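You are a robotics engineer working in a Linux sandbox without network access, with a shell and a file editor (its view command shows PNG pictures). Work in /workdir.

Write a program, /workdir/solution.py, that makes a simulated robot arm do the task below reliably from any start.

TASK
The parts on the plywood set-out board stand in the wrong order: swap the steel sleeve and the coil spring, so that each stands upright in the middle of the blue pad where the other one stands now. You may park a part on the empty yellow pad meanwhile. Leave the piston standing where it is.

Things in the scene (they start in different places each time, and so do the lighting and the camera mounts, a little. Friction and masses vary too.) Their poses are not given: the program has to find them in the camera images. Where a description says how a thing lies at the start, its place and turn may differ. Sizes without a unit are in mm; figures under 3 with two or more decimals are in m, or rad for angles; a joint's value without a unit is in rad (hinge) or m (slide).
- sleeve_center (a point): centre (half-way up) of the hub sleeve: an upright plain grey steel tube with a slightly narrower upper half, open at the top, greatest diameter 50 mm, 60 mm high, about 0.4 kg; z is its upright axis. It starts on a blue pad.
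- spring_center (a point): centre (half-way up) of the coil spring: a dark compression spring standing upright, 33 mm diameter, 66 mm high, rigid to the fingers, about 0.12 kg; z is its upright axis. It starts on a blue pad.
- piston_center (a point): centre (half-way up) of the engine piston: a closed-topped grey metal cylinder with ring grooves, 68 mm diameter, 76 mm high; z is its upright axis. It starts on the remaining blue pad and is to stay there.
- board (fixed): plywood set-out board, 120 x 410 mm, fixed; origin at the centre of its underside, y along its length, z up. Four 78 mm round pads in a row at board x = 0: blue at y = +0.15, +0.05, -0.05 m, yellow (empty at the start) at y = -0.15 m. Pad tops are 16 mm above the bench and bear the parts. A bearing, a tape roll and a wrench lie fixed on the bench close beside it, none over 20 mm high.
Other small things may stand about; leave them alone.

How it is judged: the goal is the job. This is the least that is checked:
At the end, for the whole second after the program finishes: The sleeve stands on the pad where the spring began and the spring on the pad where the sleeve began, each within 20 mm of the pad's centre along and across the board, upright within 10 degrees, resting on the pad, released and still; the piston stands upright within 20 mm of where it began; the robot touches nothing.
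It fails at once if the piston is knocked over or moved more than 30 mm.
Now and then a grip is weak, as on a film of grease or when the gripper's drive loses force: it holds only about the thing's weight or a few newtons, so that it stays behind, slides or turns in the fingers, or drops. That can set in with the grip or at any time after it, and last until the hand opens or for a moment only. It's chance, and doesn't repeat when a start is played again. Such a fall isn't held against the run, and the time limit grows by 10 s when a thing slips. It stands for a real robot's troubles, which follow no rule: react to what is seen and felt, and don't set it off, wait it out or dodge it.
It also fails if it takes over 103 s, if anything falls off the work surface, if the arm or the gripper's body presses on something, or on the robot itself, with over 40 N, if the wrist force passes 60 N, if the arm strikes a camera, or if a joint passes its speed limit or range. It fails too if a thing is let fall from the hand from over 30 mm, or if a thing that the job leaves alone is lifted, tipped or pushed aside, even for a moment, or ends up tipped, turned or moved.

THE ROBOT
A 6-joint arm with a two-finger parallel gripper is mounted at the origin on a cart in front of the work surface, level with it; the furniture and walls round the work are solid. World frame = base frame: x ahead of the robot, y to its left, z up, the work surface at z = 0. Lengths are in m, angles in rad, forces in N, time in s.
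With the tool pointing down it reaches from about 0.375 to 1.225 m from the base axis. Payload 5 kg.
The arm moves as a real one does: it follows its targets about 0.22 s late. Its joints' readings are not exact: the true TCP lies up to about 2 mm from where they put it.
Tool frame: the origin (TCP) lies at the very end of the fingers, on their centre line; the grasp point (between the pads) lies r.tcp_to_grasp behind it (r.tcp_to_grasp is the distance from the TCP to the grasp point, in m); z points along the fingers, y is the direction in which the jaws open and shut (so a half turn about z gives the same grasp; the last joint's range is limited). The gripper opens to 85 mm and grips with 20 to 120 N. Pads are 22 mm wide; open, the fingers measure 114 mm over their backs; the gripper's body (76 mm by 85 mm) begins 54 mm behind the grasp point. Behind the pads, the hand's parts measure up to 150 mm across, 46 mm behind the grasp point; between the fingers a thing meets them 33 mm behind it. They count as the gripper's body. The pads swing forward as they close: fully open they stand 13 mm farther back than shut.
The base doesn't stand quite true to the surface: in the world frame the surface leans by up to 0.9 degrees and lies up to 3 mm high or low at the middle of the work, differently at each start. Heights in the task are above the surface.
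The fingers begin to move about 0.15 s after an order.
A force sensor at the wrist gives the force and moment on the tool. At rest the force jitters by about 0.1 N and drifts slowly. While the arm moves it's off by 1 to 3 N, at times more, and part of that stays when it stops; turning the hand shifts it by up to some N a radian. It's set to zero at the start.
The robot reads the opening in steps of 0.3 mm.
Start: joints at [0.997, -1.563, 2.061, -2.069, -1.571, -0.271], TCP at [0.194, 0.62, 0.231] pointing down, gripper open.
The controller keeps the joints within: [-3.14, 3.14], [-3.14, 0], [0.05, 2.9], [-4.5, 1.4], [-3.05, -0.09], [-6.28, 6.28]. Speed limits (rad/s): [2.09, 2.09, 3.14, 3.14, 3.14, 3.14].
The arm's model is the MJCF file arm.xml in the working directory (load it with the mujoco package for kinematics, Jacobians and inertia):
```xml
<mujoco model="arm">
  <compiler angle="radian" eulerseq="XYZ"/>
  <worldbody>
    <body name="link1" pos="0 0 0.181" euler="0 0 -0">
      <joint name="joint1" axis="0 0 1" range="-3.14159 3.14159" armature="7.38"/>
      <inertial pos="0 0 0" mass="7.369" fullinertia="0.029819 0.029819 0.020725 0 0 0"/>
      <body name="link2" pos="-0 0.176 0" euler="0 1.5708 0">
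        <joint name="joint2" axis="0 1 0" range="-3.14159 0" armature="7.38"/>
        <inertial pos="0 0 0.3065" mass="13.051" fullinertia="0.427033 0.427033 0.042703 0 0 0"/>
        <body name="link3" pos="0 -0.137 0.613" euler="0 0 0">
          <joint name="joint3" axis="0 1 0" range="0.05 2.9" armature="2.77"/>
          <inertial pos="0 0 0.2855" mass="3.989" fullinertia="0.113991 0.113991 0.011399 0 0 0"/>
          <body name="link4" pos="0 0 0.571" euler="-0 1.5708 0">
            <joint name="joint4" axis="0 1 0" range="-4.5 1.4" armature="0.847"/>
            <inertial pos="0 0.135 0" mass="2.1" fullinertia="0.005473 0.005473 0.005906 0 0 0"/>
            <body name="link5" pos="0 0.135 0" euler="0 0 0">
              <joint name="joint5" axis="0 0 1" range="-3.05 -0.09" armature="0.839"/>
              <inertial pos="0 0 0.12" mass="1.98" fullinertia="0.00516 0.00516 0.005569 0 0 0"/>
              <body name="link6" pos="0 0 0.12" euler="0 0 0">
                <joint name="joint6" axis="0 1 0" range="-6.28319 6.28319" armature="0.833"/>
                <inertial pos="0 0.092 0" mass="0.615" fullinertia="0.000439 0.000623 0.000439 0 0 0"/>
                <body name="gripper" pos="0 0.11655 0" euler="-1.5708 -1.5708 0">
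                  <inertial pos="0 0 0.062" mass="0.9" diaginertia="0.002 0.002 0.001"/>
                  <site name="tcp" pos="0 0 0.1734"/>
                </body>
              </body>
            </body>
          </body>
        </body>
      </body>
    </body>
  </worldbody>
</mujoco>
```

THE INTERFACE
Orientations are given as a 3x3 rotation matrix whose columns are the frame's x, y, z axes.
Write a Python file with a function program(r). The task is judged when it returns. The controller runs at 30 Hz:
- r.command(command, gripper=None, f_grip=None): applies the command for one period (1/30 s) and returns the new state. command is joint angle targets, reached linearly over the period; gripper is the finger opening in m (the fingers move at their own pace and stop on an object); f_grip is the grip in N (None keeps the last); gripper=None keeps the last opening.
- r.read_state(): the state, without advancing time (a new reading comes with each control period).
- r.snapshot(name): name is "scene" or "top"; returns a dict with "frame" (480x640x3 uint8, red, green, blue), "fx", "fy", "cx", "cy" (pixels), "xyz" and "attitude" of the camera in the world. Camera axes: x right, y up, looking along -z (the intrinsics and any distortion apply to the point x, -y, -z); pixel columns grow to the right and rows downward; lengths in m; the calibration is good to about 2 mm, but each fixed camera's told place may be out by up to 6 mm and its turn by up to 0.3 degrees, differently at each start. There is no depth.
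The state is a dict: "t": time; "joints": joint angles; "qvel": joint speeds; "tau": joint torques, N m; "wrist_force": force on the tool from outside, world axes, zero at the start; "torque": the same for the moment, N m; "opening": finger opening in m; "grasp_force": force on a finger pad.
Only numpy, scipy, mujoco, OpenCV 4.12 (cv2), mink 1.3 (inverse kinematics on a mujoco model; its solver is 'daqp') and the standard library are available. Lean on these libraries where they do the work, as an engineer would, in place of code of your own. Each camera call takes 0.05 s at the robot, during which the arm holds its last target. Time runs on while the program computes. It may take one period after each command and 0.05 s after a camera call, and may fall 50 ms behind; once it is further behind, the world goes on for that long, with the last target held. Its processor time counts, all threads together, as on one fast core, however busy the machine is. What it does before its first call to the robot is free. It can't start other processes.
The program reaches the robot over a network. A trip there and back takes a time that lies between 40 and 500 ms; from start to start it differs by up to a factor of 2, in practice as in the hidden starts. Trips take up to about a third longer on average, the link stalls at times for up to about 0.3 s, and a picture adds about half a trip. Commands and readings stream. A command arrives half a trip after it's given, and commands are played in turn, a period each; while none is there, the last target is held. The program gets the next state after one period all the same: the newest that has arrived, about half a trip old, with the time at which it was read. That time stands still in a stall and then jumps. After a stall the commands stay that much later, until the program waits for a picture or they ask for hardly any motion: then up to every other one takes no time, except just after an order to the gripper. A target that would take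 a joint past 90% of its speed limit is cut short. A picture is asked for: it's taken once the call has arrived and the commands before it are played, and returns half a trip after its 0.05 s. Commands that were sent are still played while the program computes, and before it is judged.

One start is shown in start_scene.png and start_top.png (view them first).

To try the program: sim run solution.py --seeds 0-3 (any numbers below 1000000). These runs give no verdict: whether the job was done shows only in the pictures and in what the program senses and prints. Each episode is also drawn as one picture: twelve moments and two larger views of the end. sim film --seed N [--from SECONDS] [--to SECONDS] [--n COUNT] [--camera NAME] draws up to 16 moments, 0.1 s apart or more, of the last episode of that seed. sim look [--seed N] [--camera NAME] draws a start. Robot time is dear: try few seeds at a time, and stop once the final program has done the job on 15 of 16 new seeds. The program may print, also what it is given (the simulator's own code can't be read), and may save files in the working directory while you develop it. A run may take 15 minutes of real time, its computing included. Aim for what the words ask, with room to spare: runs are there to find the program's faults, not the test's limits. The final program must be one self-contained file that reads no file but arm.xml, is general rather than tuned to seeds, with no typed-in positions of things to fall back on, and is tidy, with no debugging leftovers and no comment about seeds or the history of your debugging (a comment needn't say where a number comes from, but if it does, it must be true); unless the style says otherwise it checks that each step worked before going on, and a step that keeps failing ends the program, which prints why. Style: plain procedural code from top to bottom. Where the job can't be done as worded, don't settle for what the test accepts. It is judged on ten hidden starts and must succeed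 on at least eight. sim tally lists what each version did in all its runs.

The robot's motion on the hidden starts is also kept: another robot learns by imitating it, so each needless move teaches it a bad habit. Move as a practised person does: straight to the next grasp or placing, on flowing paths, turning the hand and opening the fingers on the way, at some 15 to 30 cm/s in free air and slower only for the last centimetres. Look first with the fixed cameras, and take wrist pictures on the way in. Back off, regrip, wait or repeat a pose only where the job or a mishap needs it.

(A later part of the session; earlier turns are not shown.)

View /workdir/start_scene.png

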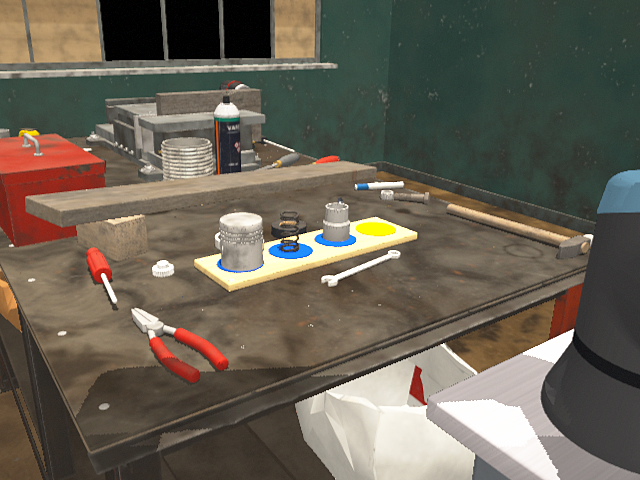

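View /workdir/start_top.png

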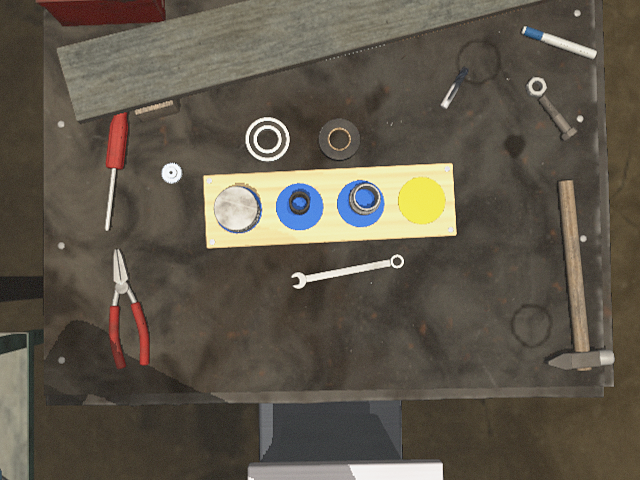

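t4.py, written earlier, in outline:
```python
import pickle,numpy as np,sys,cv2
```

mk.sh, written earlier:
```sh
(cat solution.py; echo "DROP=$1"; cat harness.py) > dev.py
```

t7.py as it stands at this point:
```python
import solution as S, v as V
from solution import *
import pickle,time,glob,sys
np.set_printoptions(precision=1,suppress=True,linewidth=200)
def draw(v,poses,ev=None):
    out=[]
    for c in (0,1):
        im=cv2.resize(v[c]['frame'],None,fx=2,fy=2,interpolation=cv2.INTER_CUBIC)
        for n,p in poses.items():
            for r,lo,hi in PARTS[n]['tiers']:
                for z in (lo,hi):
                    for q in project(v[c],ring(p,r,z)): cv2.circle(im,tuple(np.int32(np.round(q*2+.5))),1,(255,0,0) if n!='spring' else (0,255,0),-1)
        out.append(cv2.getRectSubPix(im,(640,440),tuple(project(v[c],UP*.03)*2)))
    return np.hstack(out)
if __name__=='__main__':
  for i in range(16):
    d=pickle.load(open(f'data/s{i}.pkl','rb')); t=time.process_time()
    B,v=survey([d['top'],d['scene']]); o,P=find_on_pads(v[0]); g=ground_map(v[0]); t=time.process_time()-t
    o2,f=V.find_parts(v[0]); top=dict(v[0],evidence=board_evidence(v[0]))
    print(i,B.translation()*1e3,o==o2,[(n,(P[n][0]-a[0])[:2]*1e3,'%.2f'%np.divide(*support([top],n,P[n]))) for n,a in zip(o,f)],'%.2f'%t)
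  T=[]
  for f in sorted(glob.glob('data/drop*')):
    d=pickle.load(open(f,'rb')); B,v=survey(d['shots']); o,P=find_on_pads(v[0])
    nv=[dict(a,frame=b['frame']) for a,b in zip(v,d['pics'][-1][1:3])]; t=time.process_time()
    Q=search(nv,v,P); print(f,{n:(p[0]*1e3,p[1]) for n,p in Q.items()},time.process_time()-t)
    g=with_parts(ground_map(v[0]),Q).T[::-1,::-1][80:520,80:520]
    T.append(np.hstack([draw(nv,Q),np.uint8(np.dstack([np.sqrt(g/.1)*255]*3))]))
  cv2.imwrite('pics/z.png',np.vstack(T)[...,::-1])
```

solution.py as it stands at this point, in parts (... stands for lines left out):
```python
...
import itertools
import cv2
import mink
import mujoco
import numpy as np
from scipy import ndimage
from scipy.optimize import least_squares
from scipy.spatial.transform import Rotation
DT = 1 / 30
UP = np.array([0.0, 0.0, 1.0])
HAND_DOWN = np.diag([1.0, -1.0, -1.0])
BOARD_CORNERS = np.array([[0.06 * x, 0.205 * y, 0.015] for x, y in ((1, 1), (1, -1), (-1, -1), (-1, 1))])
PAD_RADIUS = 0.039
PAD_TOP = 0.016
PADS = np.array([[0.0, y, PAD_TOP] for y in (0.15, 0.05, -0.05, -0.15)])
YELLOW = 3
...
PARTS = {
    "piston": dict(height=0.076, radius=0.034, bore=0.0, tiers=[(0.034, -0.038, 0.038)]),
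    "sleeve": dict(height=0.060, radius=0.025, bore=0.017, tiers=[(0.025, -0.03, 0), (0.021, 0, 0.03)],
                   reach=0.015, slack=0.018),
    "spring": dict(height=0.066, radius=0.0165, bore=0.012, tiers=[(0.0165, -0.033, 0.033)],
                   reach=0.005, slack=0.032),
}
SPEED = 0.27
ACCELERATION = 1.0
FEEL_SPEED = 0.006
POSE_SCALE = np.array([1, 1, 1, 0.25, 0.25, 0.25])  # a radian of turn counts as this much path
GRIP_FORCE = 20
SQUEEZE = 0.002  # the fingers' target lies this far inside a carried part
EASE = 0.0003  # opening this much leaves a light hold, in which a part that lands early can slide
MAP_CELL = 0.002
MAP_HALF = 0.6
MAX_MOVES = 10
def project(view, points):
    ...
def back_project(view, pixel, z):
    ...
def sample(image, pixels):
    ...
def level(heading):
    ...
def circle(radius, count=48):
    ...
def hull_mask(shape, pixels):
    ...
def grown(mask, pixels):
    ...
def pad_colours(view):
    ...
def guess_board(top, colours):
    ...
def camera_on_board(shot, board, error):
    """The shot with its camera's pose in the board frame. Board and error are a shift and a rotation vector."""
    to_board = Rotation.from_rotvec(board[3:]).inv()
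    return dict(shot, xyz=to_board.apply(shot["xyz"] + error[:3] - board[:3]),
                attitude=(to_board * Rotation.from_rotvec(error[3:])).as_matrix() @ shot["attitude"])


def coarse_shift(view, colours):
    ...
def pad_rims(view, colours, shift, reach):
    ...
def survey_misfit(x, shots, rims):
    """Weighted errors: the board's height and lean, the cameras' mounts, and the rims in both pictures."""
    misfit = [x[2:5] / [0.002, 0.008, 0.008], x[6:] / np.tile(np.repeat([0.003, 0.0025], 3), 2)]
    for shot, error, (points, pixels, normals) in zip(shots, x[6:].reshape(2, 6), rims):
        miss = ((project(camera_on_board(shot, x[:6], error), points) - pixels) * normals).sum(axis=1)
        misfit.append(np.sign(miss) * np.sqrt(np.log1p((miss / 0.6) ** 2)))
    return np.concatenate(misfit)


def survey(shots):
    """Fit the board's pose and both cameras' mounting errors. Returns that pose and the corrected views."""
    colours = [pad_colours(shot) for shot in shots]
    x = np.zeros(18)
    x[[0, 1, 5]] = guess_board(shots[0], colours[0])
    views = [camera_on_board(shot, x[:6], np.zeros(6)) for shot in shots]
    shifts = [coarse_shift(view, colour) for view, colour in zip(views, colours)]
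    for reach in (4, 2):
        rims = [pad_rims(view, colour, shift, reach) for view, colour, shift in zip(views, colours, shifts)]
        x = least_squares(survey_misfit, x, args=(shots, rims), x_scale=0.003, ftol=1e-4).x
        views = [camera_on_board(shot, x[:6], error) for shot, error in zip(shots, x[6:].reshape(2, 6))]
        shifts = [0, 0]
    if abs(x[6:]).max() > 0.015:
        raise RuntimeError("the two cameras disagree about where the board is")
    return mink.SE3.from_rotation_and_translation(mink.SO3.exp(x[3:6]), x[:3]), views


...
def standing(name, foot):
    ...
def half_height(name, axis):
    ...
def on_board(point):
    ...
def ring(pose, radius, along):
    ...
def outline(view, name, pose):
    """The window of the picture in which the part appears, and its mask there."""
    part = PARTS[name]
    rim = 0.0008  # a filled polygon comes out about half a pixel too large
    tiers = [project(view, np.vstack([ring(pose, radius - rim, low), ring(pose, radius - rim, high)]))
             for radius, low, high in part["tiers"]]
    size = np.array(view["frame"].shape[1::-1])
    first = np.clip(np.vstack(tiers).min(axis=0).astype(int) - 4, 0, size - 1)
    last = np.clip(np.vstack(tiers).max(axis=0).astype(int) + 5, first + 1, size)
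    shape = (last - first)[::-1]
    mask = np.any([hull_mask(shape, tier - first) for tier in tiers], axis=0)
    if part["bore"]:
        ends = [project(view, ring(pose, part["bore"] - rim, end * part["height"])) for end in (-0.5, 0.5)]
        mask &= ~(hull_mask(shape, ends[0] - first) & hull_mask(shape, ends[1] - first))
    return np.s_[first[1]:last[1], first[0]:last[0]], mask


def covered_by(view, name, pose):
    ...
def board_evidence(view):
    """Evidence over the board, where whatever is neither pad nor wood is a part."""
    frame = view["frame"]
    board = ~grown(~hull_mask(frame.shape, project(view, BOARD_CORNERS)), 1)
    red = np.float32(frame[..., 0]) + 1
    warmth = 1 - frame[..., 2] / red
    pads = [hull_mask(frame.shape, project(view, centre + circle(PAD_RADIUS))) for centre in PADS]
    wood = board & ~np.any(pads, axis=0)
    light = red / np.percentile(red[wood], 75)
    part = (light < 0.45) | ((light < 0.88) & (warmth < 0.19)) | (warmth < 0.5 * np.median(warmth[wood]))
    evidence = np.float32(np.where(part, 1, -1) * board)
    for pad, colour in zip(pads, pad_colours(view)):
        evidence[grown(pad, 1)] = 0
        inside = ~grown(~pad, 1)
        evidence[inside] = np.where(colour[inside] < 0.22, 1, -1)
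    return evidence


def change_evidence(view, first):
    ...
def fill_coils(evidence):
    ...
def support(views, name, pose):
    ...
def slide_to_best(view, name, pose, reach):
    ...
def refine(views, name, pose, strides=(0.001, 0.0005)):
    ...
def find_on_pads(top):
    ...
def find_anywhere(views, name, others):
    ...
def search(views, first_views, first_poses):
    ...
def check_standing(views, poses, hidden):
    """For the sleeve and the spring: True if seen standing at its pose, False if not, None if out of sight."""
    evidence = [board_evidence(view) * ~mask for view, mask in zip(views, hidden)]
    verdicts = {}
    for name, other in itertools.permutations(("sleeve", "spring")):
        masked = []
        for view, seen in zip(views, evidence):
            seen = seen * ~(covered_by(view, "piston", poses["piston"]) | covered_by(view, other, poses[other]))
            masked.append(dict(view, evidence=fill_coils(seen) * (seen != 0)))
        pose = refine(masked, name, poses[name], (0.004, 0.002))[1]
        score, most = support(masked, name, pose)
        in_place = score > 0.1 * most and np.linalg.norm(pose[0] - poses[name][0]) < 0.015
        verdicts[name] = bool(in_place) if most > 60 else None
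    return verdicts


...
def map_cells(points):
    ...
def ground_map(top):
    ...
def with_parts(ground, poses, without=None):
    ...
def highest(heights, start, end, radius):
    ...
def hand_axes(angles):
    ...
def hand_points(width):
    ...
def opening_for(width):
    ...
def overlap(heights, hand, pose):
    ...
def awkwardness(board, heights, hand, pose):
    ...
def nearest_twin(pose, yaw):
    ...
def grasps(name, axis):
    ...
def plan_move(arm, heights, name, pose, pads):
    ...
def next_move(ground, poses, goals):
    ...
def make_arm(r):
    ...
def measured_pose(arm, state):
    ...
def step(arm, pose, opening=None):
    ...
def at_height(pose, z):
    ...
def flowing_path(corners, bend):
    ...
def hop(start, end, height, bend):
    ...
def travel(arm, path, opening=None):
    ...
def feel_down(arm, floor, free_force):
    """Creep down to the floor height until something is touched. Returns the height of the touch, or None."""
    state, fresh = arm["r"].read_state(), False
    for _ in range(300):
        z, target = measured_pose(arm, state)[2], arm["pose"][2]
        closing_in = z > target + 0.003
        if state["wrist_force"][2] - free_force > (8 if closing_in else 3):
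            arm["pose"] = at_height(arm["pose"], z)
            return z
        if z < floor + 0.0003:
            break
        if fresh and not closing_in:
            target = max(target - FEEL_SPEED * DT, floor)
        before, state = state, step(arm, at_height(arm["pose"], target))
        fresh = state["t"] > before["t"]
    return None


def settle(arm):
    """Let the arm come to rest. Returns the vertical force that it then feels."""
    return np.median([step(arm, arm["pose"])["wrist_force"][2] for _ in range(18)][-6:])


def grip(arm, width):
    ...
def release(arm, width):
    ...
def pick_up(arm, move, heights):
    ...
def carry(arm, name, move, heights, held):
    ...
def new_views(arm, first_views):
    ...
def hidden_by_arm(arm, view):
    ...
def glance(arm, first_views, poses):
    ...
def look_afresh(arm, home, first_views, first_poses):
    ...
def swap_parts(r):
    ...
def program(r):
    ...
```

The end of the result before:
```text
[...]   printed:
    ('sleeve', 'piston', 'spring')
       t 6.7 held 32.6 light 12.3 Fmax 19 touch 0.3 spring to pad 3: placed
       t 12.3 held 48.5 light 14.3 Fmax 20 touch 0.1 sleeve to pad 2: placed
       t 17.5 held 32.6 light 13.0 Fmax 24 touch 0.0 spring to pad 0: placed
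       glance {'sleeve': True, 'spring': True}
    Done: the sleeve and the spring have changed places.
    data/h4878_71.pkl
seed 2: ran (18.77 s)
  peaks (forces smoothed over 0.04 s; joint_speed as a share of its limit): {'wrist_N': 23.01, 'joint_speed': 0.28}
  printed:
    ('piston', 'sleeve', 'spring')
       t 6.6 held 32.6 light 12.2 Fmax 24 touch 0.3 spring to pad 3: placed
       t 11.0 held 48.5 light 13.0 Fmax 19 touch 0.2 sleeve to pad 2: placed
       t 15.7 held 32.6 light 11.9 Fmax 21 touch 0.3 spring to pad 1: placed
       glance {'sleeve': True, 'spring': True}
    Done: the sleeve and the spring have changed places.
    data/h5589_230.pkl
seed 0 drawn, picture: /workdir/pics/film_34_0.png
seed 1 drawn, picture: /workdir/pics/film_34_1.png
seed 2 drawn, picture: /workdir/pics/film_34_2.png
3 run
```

```bash
cd /workdir; python -c "
from t4 import *
plot(pickle.load(open('data/h4878_71.pkl','rb'))['log'],'pics/p.png')"
```

View /workdir/pics/p.png

View /workdir/pics/film_34_1.png

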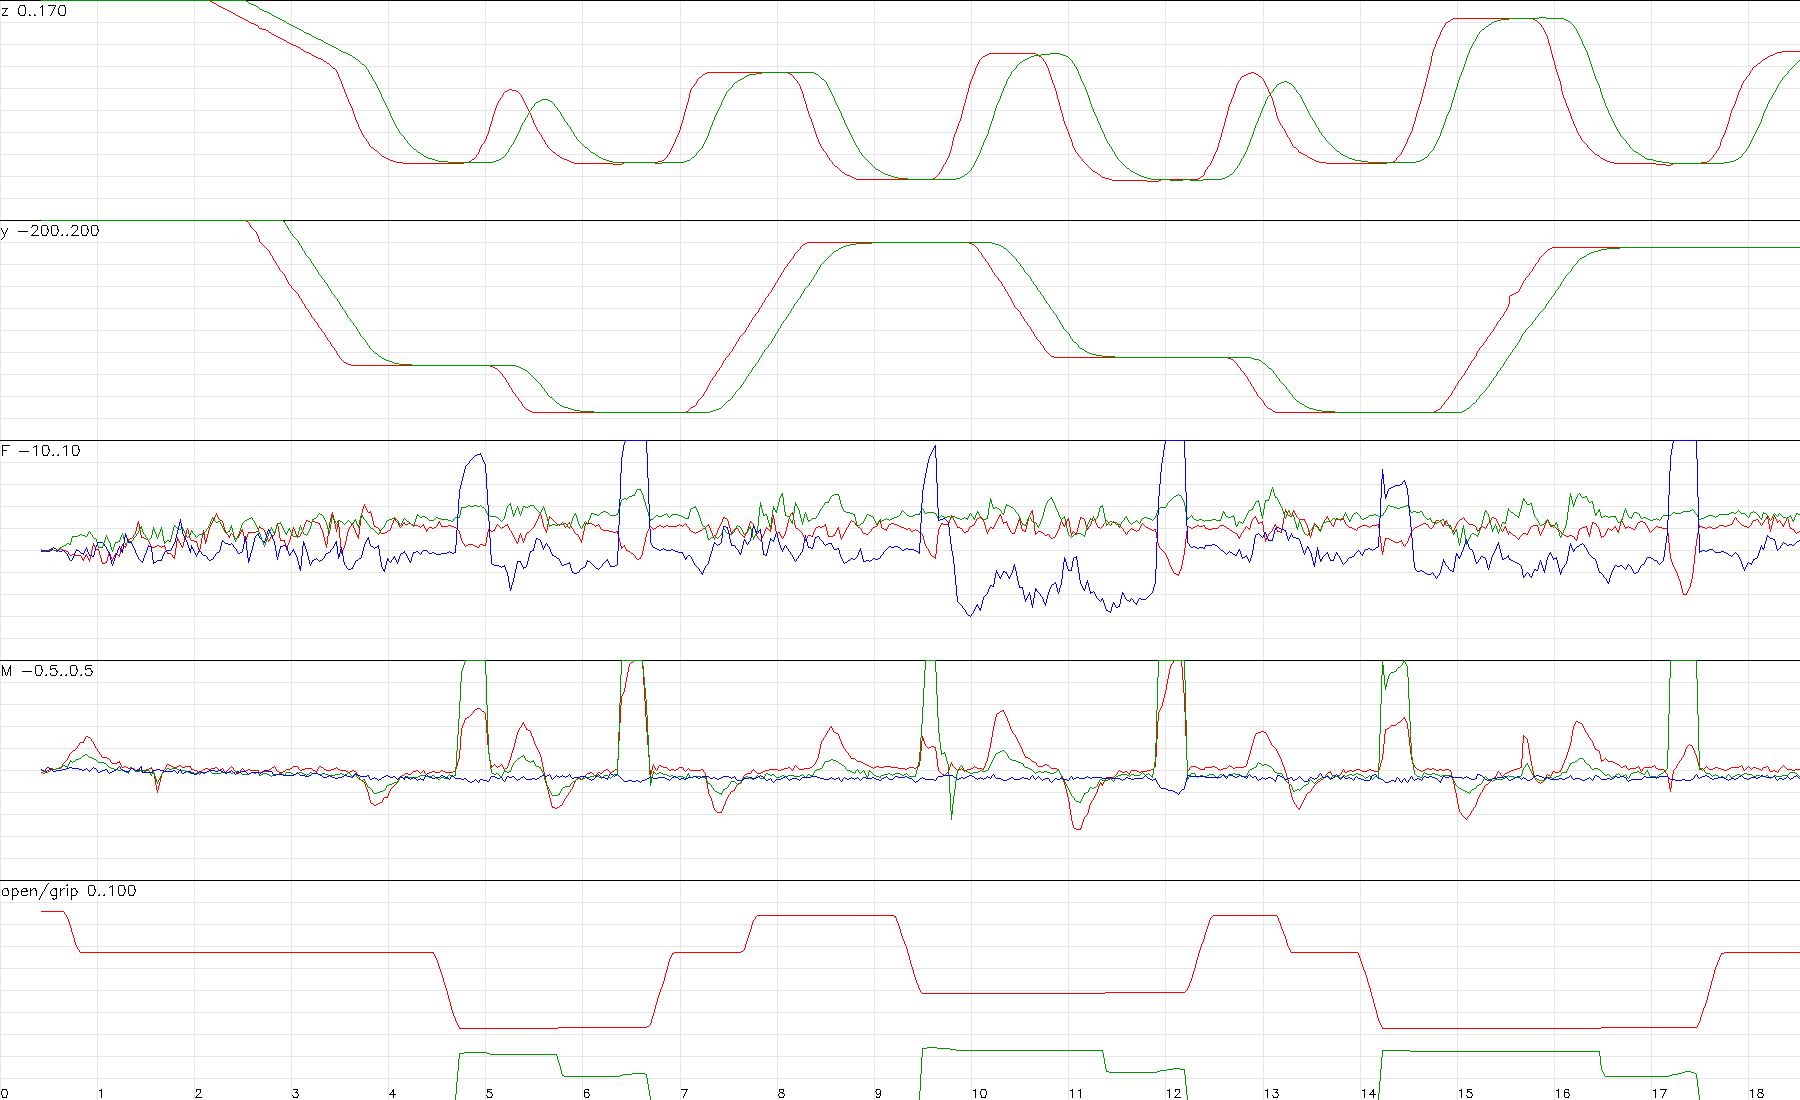

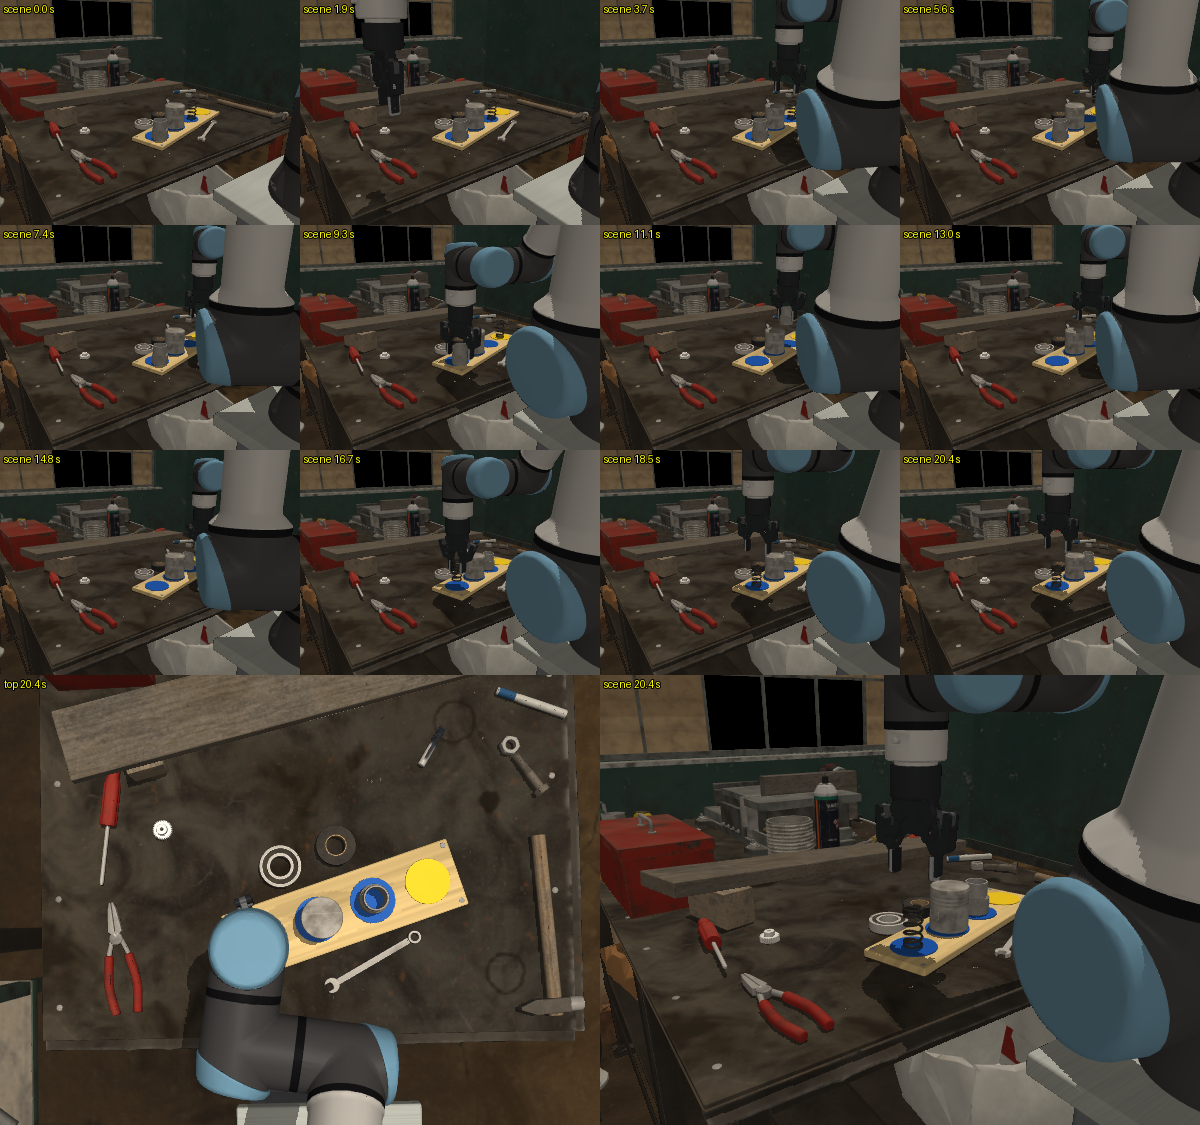

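```bash
cd /workdir; python - <<'E'
s=open('solution.py').read()
a=s.index('    state, fresh = arm'); b=s.index('def settle')
s=s[:a]+'''    state = arm["r"].read_state()
    for _ in range(300):
        z, target = measured_pose(arm, state)[2], arm["pose"][2]
        lead = z - target
        if state["wrist_force"][2] - free_force > (8 if lead > 0.003 else 3):
            arm["pose"] = at_height(arm["pose"], z)
            return z
        if z < floor + 0.0003:
            break
        if lead < 0.0018:  # the arm is stiff: the target's lead bounds the force of the touch
            target = max(target - FEEL_SPEED * DT, floor)
        state = step(arm, at_height(arm["pose"], target))
    return None


'''+s[b:]
open('solution.py','w').write(s)
E
sh mk.sh "(3,18,42)"; sim run dev.py --seeds 3-6
```

```text
seed 3: ran (71.62 s, 2.81 s of it while the program computed)
  peaks (forces smoothed over 0.04 s; joint_speed as a share of its limit): {'wrist_N': 28.42, 'joint_speed': 0.49}
  printed:
    ('piston', 'spring', 'sleeve')
       t 6.5 held 48.5 light 10.1 Fmax 9 touch -0.2 sleeve to pad 3: placed
       t 10.9 held 32.6 light 11.5 Fmax 16 touch -0.2 spring to pad 2: placed
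       t 14.3 held 48.5 light 0.0 Fmax 2 touch 95.8 sleeve to pad 1: dropped
       search {'piston': ([-5, 149, 54], [0, 0, 10]), 'sleeve': ([-76, -31, 30], [0, 0, -10]), 'spring': ([1, -34, 49], [0, 0, 10])}
       plan [30, 30] [90, -60] 0.05 False
       t 32.4 held 50.9 light 12.5 Fmax 9 touch 1.1 sleeve to pad 3: placed
       search {'piston': ([-5, 149, 54], [0, 0, 10]), 'sleeve': ([4, -157, 41], [-1, 10, 0]), 'spring': ([3, -33, 49], [0, 0, 10])}
       plan [97, 30] [90, -60] 0.05 True
       t 52.1 held 48.5 light 11.7 Fmax 19 touch -5.5 sleeve to pad 3: placed
       search {'piston': ([-5, 149, 54], [0, 0, 10]), 'sleeve': ([2, -149, 46], [0, 0, 10]), 'spring': ([3, -33, 49], [0, 0, 10])}
       t 65.0 held 48.2 light 14.9 Fmax 29 touch 1.6 sleeve to pad 1: placed
       t 68.7 held 32.6 light 11.3 Fmax 15 touch 0.1 spring to pad 2: placed
       glance {'sleeve': True, 'spring': True}
    Done: the sleeve and the spring have changed places.
    data/h4870_242.pkl
seed 4: ran (32.7 s, 0.86 s of it while the program computed)
  peaks (forces smoothed over 0.04 s; joint_speed as a share of its limit): {'wrist_N': 21.03, 'joint_speed': 0.26}
  printed:
    ('sleeve', 'piston', 'spring')
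       t 7.1 held 32.6 light 11.7 Fmax 17 touch -0.2 spring to pad 3: placed
       t 12.8 held 48.5 light 13.0 Fmax 16 touch -0.5 sleeve to pad 2: placed
       t 17.6 held 32.6 light 11.2 Fmax 21 touch 24.5 spring to pad 0: unsure
       glance {'sleeve': True, 'spring': False}
       search {'piston': ([5, 52, 54], [0, 0, 10]), 'sleeve': ([0, -51, 46], [0, 0, 10]), 'spring': ([0, 133, 49], [0, 0, 10])}
       t 29.8 held 32.6 light 11.8 Fmax 17 touch 0.3 spring to pad 0: placed
       glance {'sleeve': True, 'spring': True}
    Done: the sleeve and the spring have changed places.
    data/h5911_839.pkl
seed 5: ran (77.98 s, 4.15 s of it while the program computed)
  peaks (forces smoothed over 0.04 s; joint_speed as a share of its limit): {'wrist_N': 18.94, 'joint_speed': 0.41}
  printed:
    ('spring', 'sleeve', 'piston')
       t 7.6 held 48.8 light 11.7 Fmax 18 touch -1.5 sleeve to pad 3: placed
       t 12.8 held 32.6 light 11.9 Fmax 21 touch -0.8 spring to pad 1: placed
       t 17.4 held 48.8 light 0.0 Fmax 3 touch 108.0 sleeve to pad 0: dropped
       search {'piston': ([-1, -48, 54], [0, 0, 10]), 'sleeve': ([12, 22, 41], [1, -10, 0]), 'spring': ([6, 252, 16], [3, 10, 0])}
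       plan [95, -30] [90, 60] 0.05 True
       t 36.0 held 45.0 light 12.0 Fmax -1 touch 6.9 sleeve to pad 0: unsure
       search {'piston': ([-1, -48, 54], [0, 0, 10]), 'sleeve': ([9, 135, 46], [0, 0, 10]), 'spring': ([6, 252, 16], [3, 10, 0])}
       t 47.0 held 48.5 light 13.4 Fmax 16 touch 0.4 sleeve to pad 0: placed
       plan [74, 30] [180, -60] 0.033 True
       t 58.0 held 32.6 light 8.1 Fmax 12 touch 7.4 spring to pad 1: unsure
       search {'piston': ([-1, -48, 54], [0, 0, 10]), 'sleeve': ([9, 151, 46], [0, 0, 10]), 'spring': ([13, 51, 49], [0, 0, 10])}
       t 69.8 held 32.6 light 11.6 Fmax 15 touch 0.2 spring to pad 1: placed
       glance {'sleeve': True, 'spring': False}
       search {'piston': ([-1, -48, 54], [0, 0, 10]), 'sleeve': ([9, 151, 46], [0, 0, 10]), 'spring': ([8, 49, 49], [0, 0, 10])}
    Done: the sleeve and the spring have changed places.
    data/h5706_90.pkl
seed 6: ran (21.27 s)
  peaks (forces smoothed over 0.04 s; joint_speed as a share of its limit): {'wrist_N': 19.74, 'joint_speed': 0.29}
  printed:
    ('piston', 'sleeve', 'spring')
       t 6.9 held 32.6 light 11.9 Fmax 16 touch 0.1 spring to pad 3: placed
       t 10.2 held 48.5 light 0.0 Fmax 2 touch 41.4 sleeve to pad 2: stayed
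       t 13.7 held 48.5 light 11.8 Fmax 0 touch 0.9 sleeve to pad 2: placed
       t 18.4 held 32.6 light 12.4 Fmax 21 touch 0.7 spring to pad 1: placed
       glance {'sleeve': True, 'spring': True}
    Done: the sleeve and the spring have changed places.
    data/h5435_725.pkl
seed 3 drawn, picture: /workdir/pics/film_38_3.png
seed 4 drawn, picture: /workdir/pics/film_38_4.png
seed 5 drawn, picture: /workdir/pics/film_38_5.png
seed 6 drawn, picture: /workdir/pics/film_38_6.png
4 run
```

```bash
cd /workdir; cat > t8.py <<'E'
from t7 import *
T=[]
for f in sorted(glob.glob('data/h*')):
    d=pickle.load(open(f,'rb')); B,v=survey(d['pics'][:2]); o,P=find_on_pads(v[0])
    far,near=[p for p in range(3) if o[p]!='piston']
    Q=dict(P); Q[o[far]]=standing(o[far],PADS[near]); Q[o[near]]=standing(o[near],PADS[far])
    k=-4 if '5706' in f else -2
    nv=[dict(a,frame=b['frame']) for a,b in zip(v,d['pics'][k:])]
    arm=make_arm(None); arm['board']=B
    l=[l for l in d['log'] if abs(l['cmd'][2]-.13)<1e-7][-1]; arm['target'].update(l['q'])
    H=[hidden_by_arm(arm,a) for a in nv]; E=[board_evidence(a)*~h for a,h in zip(nv,H)]
    out=[]
    for name,other in itertools.permutations(("sleeve","spring")):
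        m=[]
        for a,e in zip(nv,E):
            e=e*~(covered_by(a,'piston',Q['piston'])|covered_by(a,other,Q[other])); m.append(dict(a,evidence=fill_coils(e)*(e!=0)))
        p=refine(m,name,Q[name],(.004,.002,.001))[1]; out.append((name,(p[0]-Q[name][0])[:2]*1e3,[np.int32(support([a],name,p)) for a in m]))
    g=np.array(guess_board(d['pics'][0],pad_colours(d['pics'][0])))
    print(f,out,'survey-top',(B.rotation().as_matrix().T@np.r_[B.translation()[:2]-g[:2],0])[:2]*1e3)
    T.append(np.hstack([draw(nv,Q),draw([dict(a,frame=np.uint8(np.dstack([a['evidence']*127+127]*3))) for a in m],Q)])[90:-90])
cv2.imwrite('pics/z.png',cv2.resize(np.vstack(T),None,fx=.78,fy=.78)[...,::-1])
E
OMP_NUM_THREADS=1 python t8.py
```

View /workdir/pics/z.png

```text
data/h4870_242.pkl [('sleeve', array([4., 0.]), [array([213, 333], dtype=int32), array([533, 573], dtype=int32)]), ('spring', array([ 8., -6.]), [array([0, 0], dtype=int32), array([264, 282], dtype=int32)])] survey-top [3.2 4.9]
data/h4878_71.pkl [('sleeve', array([ 2., -1.]), [array([422, 566], dtype=int32), array([426, 438], dtype=int32)]), ('spring', array([ 6., -6.]), [array([0, 0], dtype=int32), array([364, 456], dtype=int32)])] survey-top [ 3.8 -8.4]
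data/h5435_725.pkl [('sleeve', array([ 4., -3.]), [array([388, 460], dtype=int32), array([355, 373], dtype=int32)]), ('spring', array([11., -4.]), [array([0, 0], dtype=int32), array([186, 206], dtype=int32)])] survey-top [3.7 3.2]
data/h5544_678.pkl [('sleeve', array([6., 0.]), [array([0, 0], dtype=int32), array([325, 329], dtype=int32)]), ('spring', array([2., 0.]), [array([123, 169], dtype=int32), array([123, 179], dtype=int32)])] survey-top [-0.9 -3.9]
data/h5589_230.pkl [('sleeve', array([ 2., -2.]), [array([296, 416], dtype=int32), array([361, 373], dtype=int32)]), ('spring', array([10., -2.]), [array([0, 0], dtype=int32), array([188, 194], dtype=int32)])] survey-top [-3.2  0.3]
data/h5706_90.pkl [('sleeve', array([9., 1.]), [array([151, 155], dtype=int32), array([323, 363], dtype=int32)]), ('spring', array([17., -4.]), [array([0, 0], dtype=int32), array([135, 137], dtype=int32)])] survey-top [9.4 1.4]
data/h5911_839.pkl [('sleeve', array([0., 0.]), [array([0, 0], dtype=int32), array([322, 332], dtype=int32)]), ('spring', array([8., 0.]), [array([0, 0], dtype=int32), array([170, 176], dtype=int32)])] survey-top [5.7 1.1]
```

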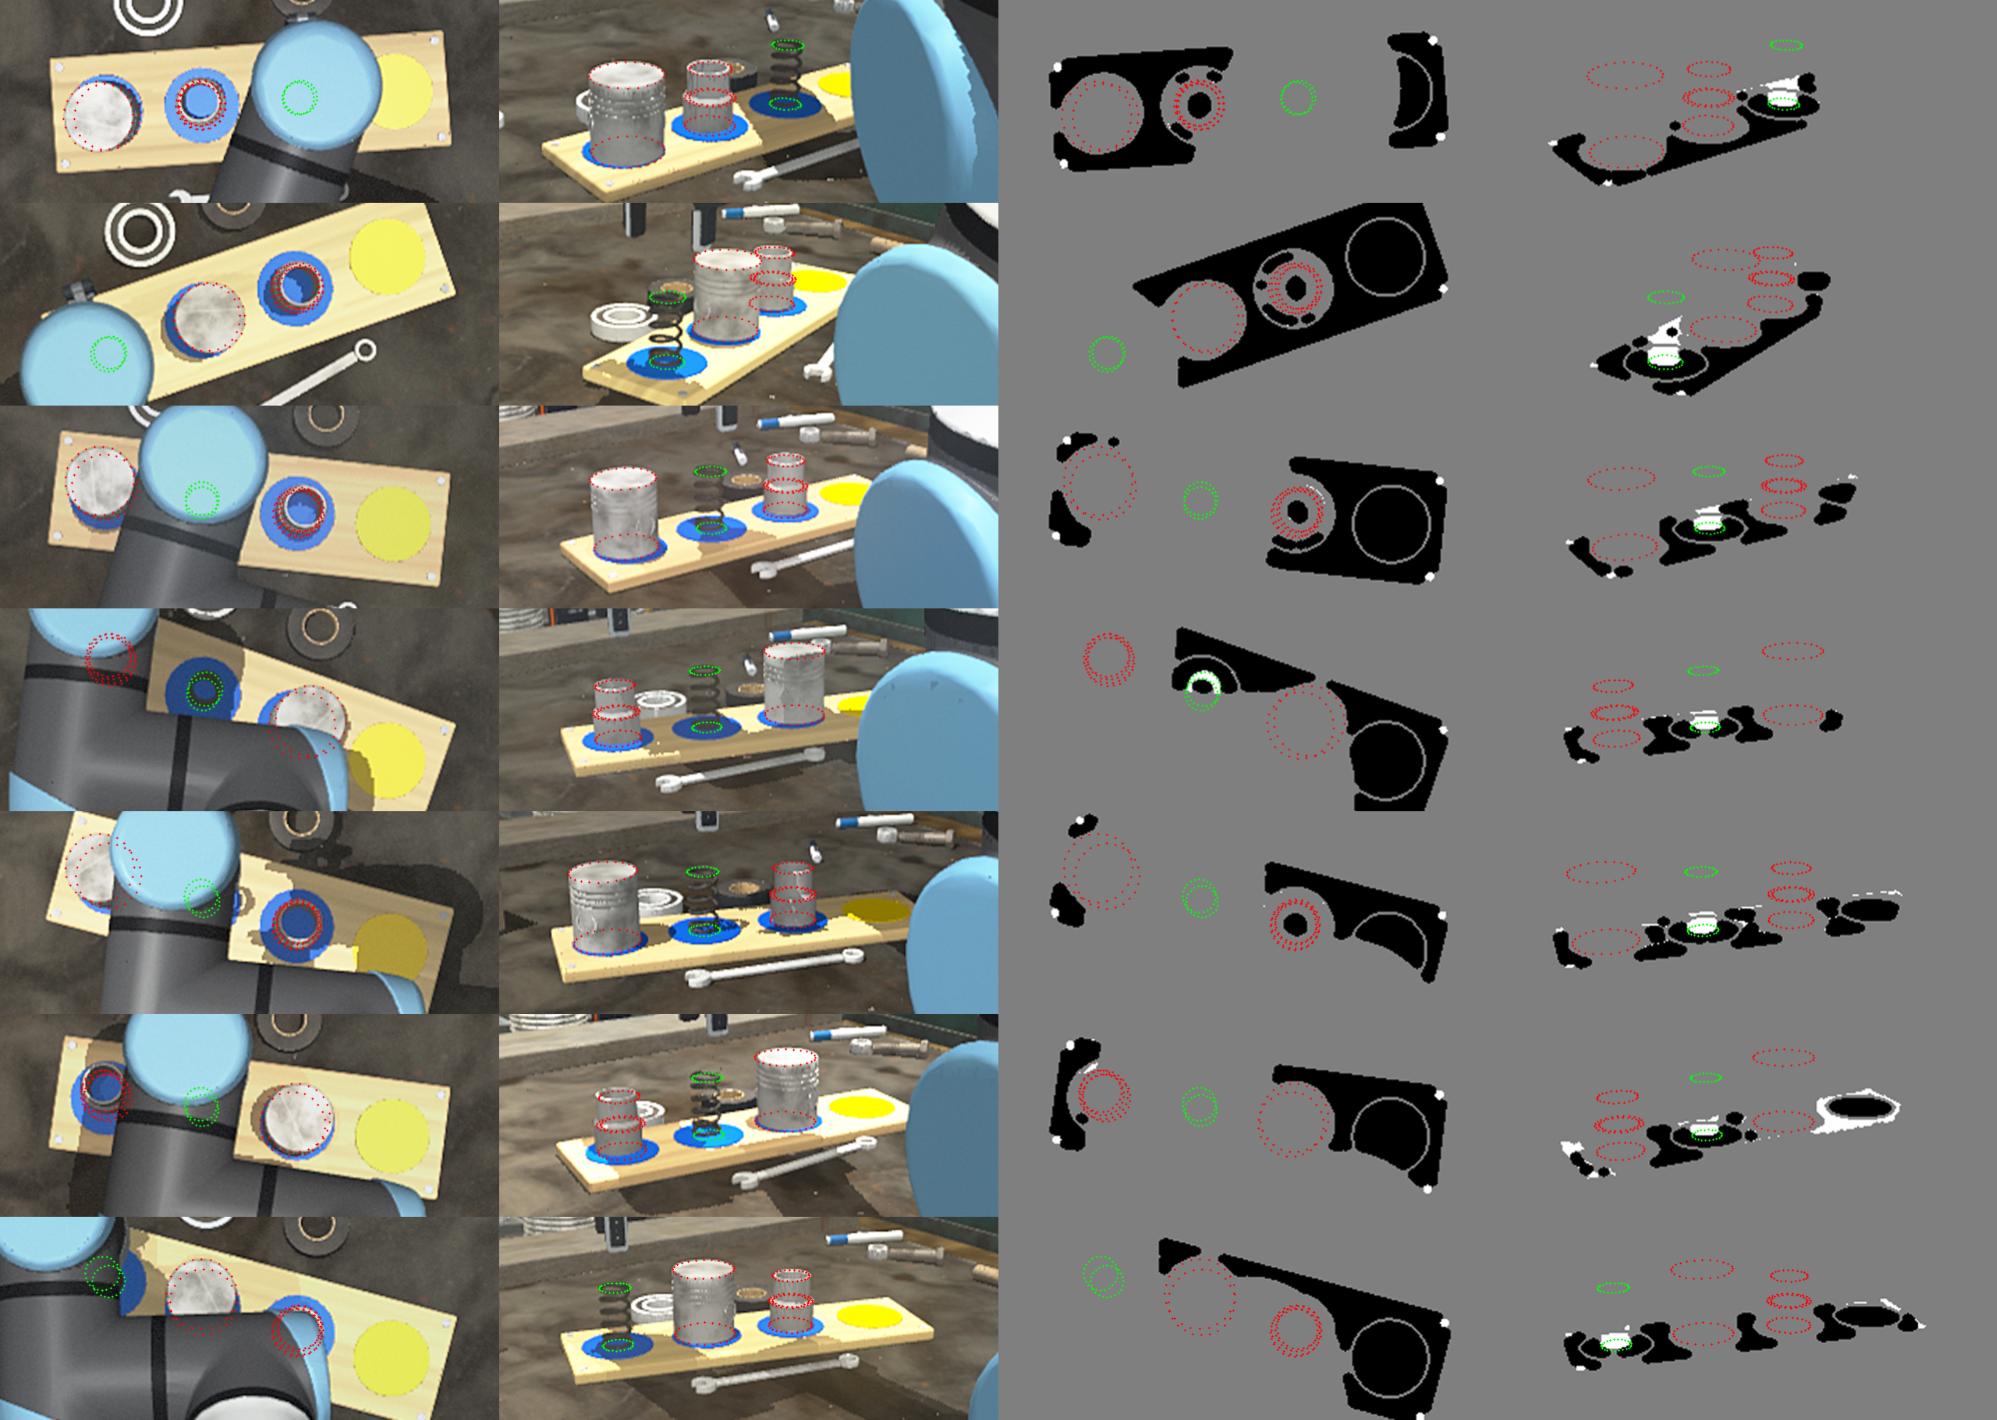

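```bash
cd /workdir; python - <<'E'
s=open('solution.py').read()
def rep(a,b,n=1):
    global s
    assert s.count(a)>=1,a
    s=s.replace(a,b)
rep('''    """The shot with its camera's pose in the board frame. Board and error are a shift and a rotation vector."""
''','''    """The shot with its camera in the board frame.

    Board is a shift and a rotation vector; error is the same, followed by the focal length's relative error.
    """
''')
rep('''board[:3]),
                attitude''','''board[:3]),
                fx=shot["fx"] * (1 + error[6]), fy=shot["fy"] * (1 + error[6]),
                attitude''')
rep("np.tile(np.repeat([0.003, 0.0025], 3), 2)","np.tile([0.003] * 3 + [0.0025] * 3 + [0.005], 2)")
rep("reshape(2, 6)","reshape(2, 7)"); rep("np.zeros(18)","np.zeros(20)"); rep("np.zeros(6))","np.zeros(7))")
rep("the cameras' mounts,","the cameras' calibration,"); rep("cameras' mounting errors","cameras' calibration errors")
rep("abs(x[6:]).max() > 0.015","abs(x[6:]).max() > 0.02")
rep("np.where(colour[inside] < 0.22, 1, -1)","np.where(colour[inside] < max(0.2, 0.48 * np.percentile(colour[inside], 75)), 1, -1)")
rep("ring(pose, radius - rim, low), ring(pose, radius - rim, high)","ring(pose, radius - rim, low + rim), ring(pose, radius - rim, high - rim)")
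rep("poses[name][0]) < 0.015","poses[name][0]) < 0.016")
open('solution.py','w').write(s)
E
OMP_NUM_THREADS=1 python t8.py | sed 's/, dtype=int32//g;s/array//g'; OMP_NUM_THREADS=1 python t7.py| sed 's/array//g'
```

```text
Traceback (most recent call last):
  File "/workdir/t8.py", line 4, in <module>
    d=pickle.load(open(f,'rb')); B,v=survey(d['pics'][:2]); o,P=find_on_pads(v[0])
                                     ~~~~~~^^^^^^^^^^^^^^^
  File "/workdir/solution.py", line 176, in survey
    views = [camera_on_board(shot, x[:6], np.zeros(7)) for shot in shots]
             ~~~~~~~~~~~~~~~^^^^^^^^^^^^^^^^^^^^^^^^^^
  File "/workdir/solution.py", line 131, in camera_on_board
    attitude=(to_board * Rotation.from_rotvec(error[3:])).as_matrix() @ shot["attitude"])
                         ~~~~~~~~~~~~~~~~~~~~^^^^^^^^^^^
  File "scipy/spatial/transform/_rotation.pyx", line 1280, in scipy.spatial.transform._rotation.Rotation.from_rotvec
ValueError: Expected `rot_vec` to have shape (3,) or (N, 3), got (4,)
Traceback (most recent call last):
  File "/workdir/t7.py", line 18, in <module>
    B,v=survey([d['top'],d['scene']]); o,P=find_on_pads(v[0]); g=ground_map(v[0]); t=time.process_time()-t
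        ~~~~~~^^^^^^^^^^^^^^^^^^^^^^^
  File "/workdir/solution.py", line 176, in survey
    views = [camera_on_board(shot, x[:6], np.zeros(7)) for shot in shots]
             ~~~~~~~~~~~~~~~^^^^^^^^^^^^^^^^^^^^^^^^^^
  File "/workdir/solution.py", line 131, in camera_on_board
    attitude=(to_board * Rotation.from_rotvec(error[3:])).as_matrix() @ shot["attitude"])
                         ~~~~~~~~~~~~~~~~~~~~^^^^^^^^^^^
  File "scipy/spatial/transform/_rotation.pyx", line 1280, in scipy.spatial.transform._rotation.Rotation.from_rotvec
ValueError: Expected `rot_vec` to have shape (3,) or (N, 3), got (4,)
```

```bash
cd /workdir; sed -i 's/from_rotvec(error\[3:\])/from_rotvec(error[3:6])/' solution.py
sed -i "s/print(i,B.translation()\*1e3,/print(i,B.translation()*1e3,[round((a['fx']\/b['fx']-1)*1e3) for a,b in zip(v,d.values())],/" t7.py
OMP_NUM_THREADS=1 python t8.py | sed 's/, dtype=int32//g;s/array//g'; OMP_NUM_THREADS=1 python t7.py| sed 's/array//g'
```

```text
data/h4870_242.pkl [('sleeve', ([4., 0.]), [([217, 333]), ([556, 568])]), ('spring', ([ 6., -4.]), [([0, 0]), ([266, 282])])] survey-top [2.7 5.3]
data/h4878_71.pkl [('sleeve', ([ 2., -1.]), [([466, 558]), ([433, 437])]), ('spring', ([ 5., -5.]), [([0, 0]), ([373, 449])])] survey-top [ 2.1 -5.5]
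data/h5435_725.pkl [('sleeve', ([ 4., -3.]), [([392, 460]), ([362, 380])]), ('spring', ([11., -4.]), [([0, 0]), ([184, 202])])] survey-top [3.8 3.1]
data/h5544_678.pkl [('sleeve', ([4., 0.]), [([0, 0]), ([336, 336])]), ('spring', ([2., 0.]), [([125, 169]), ([135, 173])])] survey-top [-0.8 -3.9]
data/h5589_230.pkl [('sleeve', ([ 1., -1.]), [([337, 417]), ([366, 374])]), ('spring', ([5., 0.]), [([0, 0]), ([190, 204])])] survey-top [-3.1  0.3]
data/h5706_90.pkl [('sleeve', ([9., 1.]), [([174, 174]), ([347, 357])]), ('spring', ([13., -3.]), [([0, 0]), ([138, 142])])] survey-top [6.9 2.5]
data/h5911_839.pkl [('sleeve', ([-4.,  0.]), [([0, 0]), ([324, 332])]), ('spring', ([6., 0.]), [([0, 0]), ([172, 178])])] survey-top [4.3 1.4]
0 [485.4 -30.8  -1.3] [-3, -7] True [('sleeve', ([0.6, 0.4]), '0.67'), ('piston', ([ 0., -0.]), '0.98'), ('spring', ([-0.3,  1. ]), '0.71')] 0.12
1 [554.6 -29.5  -0.4] [0, 0] True [('spring', ([-0.2,  0.1]), '0.77'), ('sleeve', ([-0.2, -0.4]), '0.77'), ('piston', ([-0.3,  0. ]), '0.99')] 0.10
2 [559.   58.3  -1.6] [1, 0] True [('piston', ([-0.2, -0.5]), '0.97'), ('sleeve', ([-0.2, -0.4]), '0.77'), ('spring', ([-0.1,  0.2]), '0.75')] 0.11
3 [486.6  51.4  -1.2] [-1, -1] True [('piston', ([-0.6, -0.6]), '0.98'), ('spring', ([-0.2,  0.6]), '0.53'), ('sleeve', ([-0.2, -0.5]), '0.67')] 0.10
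4 [589.9  31.2  -0. ] [-4, -2] True [('sleeve', ([ 0.3, -0. ]), '0.77'), ('piston', ([0.1, 0. ]), '0.97'), ('spring', ([-1.1,  0.1]), '0.62')] 0.10
5 [568.3  28.8  -1. ] [-4, -5] True [('spring', ([-0.1, -0.4]), '0.66'), ('sleeve', ([ 0.3, -0.1]), '0.73'), ('piston', ([-1.1,  0.5]), '0.97')] 0.10
6 [543.6 -21.7   0.8] [1, 0] True [('piston', ([0. , 0.2]), '0.99'), ('sleeve', ([0. , 0.1]), '0.78'), ('spring', ([-0.3, -0.3]), '0.80')] 0.09
7 [517.3  36.6  -0.9] [-1, 1] True [('piston', ([-0.5, -0.3]), '0.95'), ('spring', ([-0.3, -0.5]), '0.44'), ('sleeve', ([-1. ,  0.2]), '0.70')] 0.09
8 [567.9 114.2  -0. ] [-1, -2] True [('piston', ([-0.3, -0.8]), '0.96'), ('sleeve', ([-0.2,  0.6]), '0.80'), ('spring', ([ 0.5, -0.1]), '0.72')] 0.10
9 [568.6  40.7  -1.3] [-2, -2] True [('sleeve', ([-0.1, -0.5]), '0.82'), ('spring', ([-0.2,  0.6]), '0.74'), ('piston', ([-0.1, -0.2]), '0.98')] 0.10
10 [577.2 -39.5  -0.1] [-3, -1] True [('piston', ([-0. , -0.3]), '0.98'), ('sleeve', ([0.3, 0.6]), '0.80'), ('spring', ([-0.5,  0.7]), '0.78')] 0.09
11 [496.4   0.2  -1.5] [-3, -3] True [('spring', ([0.2, 0.4]), '0.61'), ('piston', ([-0.3,  0.2]), '0.98'), ('sleeve', ([-0.1, -0.1]), '0.81')] 0.12
12 [471.7  -8.4  -0.2] [-1, -1] True [('sleeve', ([-0.3, -0.3]), '0.72'), ('piston', ([-0.1,  0.1]), '0.98'), ('spring', ([0.5, 0.3]), '0.58')] 0.10
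13 [561.7  19.8  -0. ] [-1, 1] True [('sleeve', ([-0.2,  0.4]), '0.78'), ('spring', ([0.3, 0.3]), '0.74'), ('piston', ([ 0.3, -0.7]), '0.99')] 0.09
14 [565.  -13.9  -0.5] [-1, -3] True [('piston', ([-0.2, -0.3]), '0.99'), ('sleeve', ([-0.1,  0.3]), '0.75'), ('spring', ([ 0.3, -0.2]), '0.71')] 0.09
15 [576.   76.1  -1.5] [-1, -3] True [('spring', ([0.1, 0. ]), '0.77'), ('sleeve', ([-0.4,  0.1]), '0.77'), ('piston', ([ 0.3, -0. ]), '0.99')] 0.11
data/drop4870.pkl {'piston': (([ -4.8, 148.7,  54. ]), ([0., 0., 1.])), 'sleeve': (([ -1.2, -75.9,  46. ]), ([-0., -0., -1.])), 'spring': (([52.7, 39.8, 32.5]), ([0.5, 0.9, 0. ]))} 1.083867863
data/drop5706.pkl {'piston': (([ -1.4, -46.9,  54. ]), ([0., 0., 1.])), 'sleeve': (([157.6,  35. ,  25. ]), ([ 1. , -0.1, -0. ])), 'spring': (([18. , 93.7, 49. ]), ([0., 0., 1.]))} 1.5434518390000003
data/drop5911.pkl {'piston': (([ 4.7, 53.2, 54. ]), ([0., 0., 1.])), 'sleeve': (([ -0.9, -51.9,  46. ]), ([0., 0., 1.])), 'spring': (([99.7, 18.5, 33. ]), ([0., 0., 1.]))} 1.134250509000001
```

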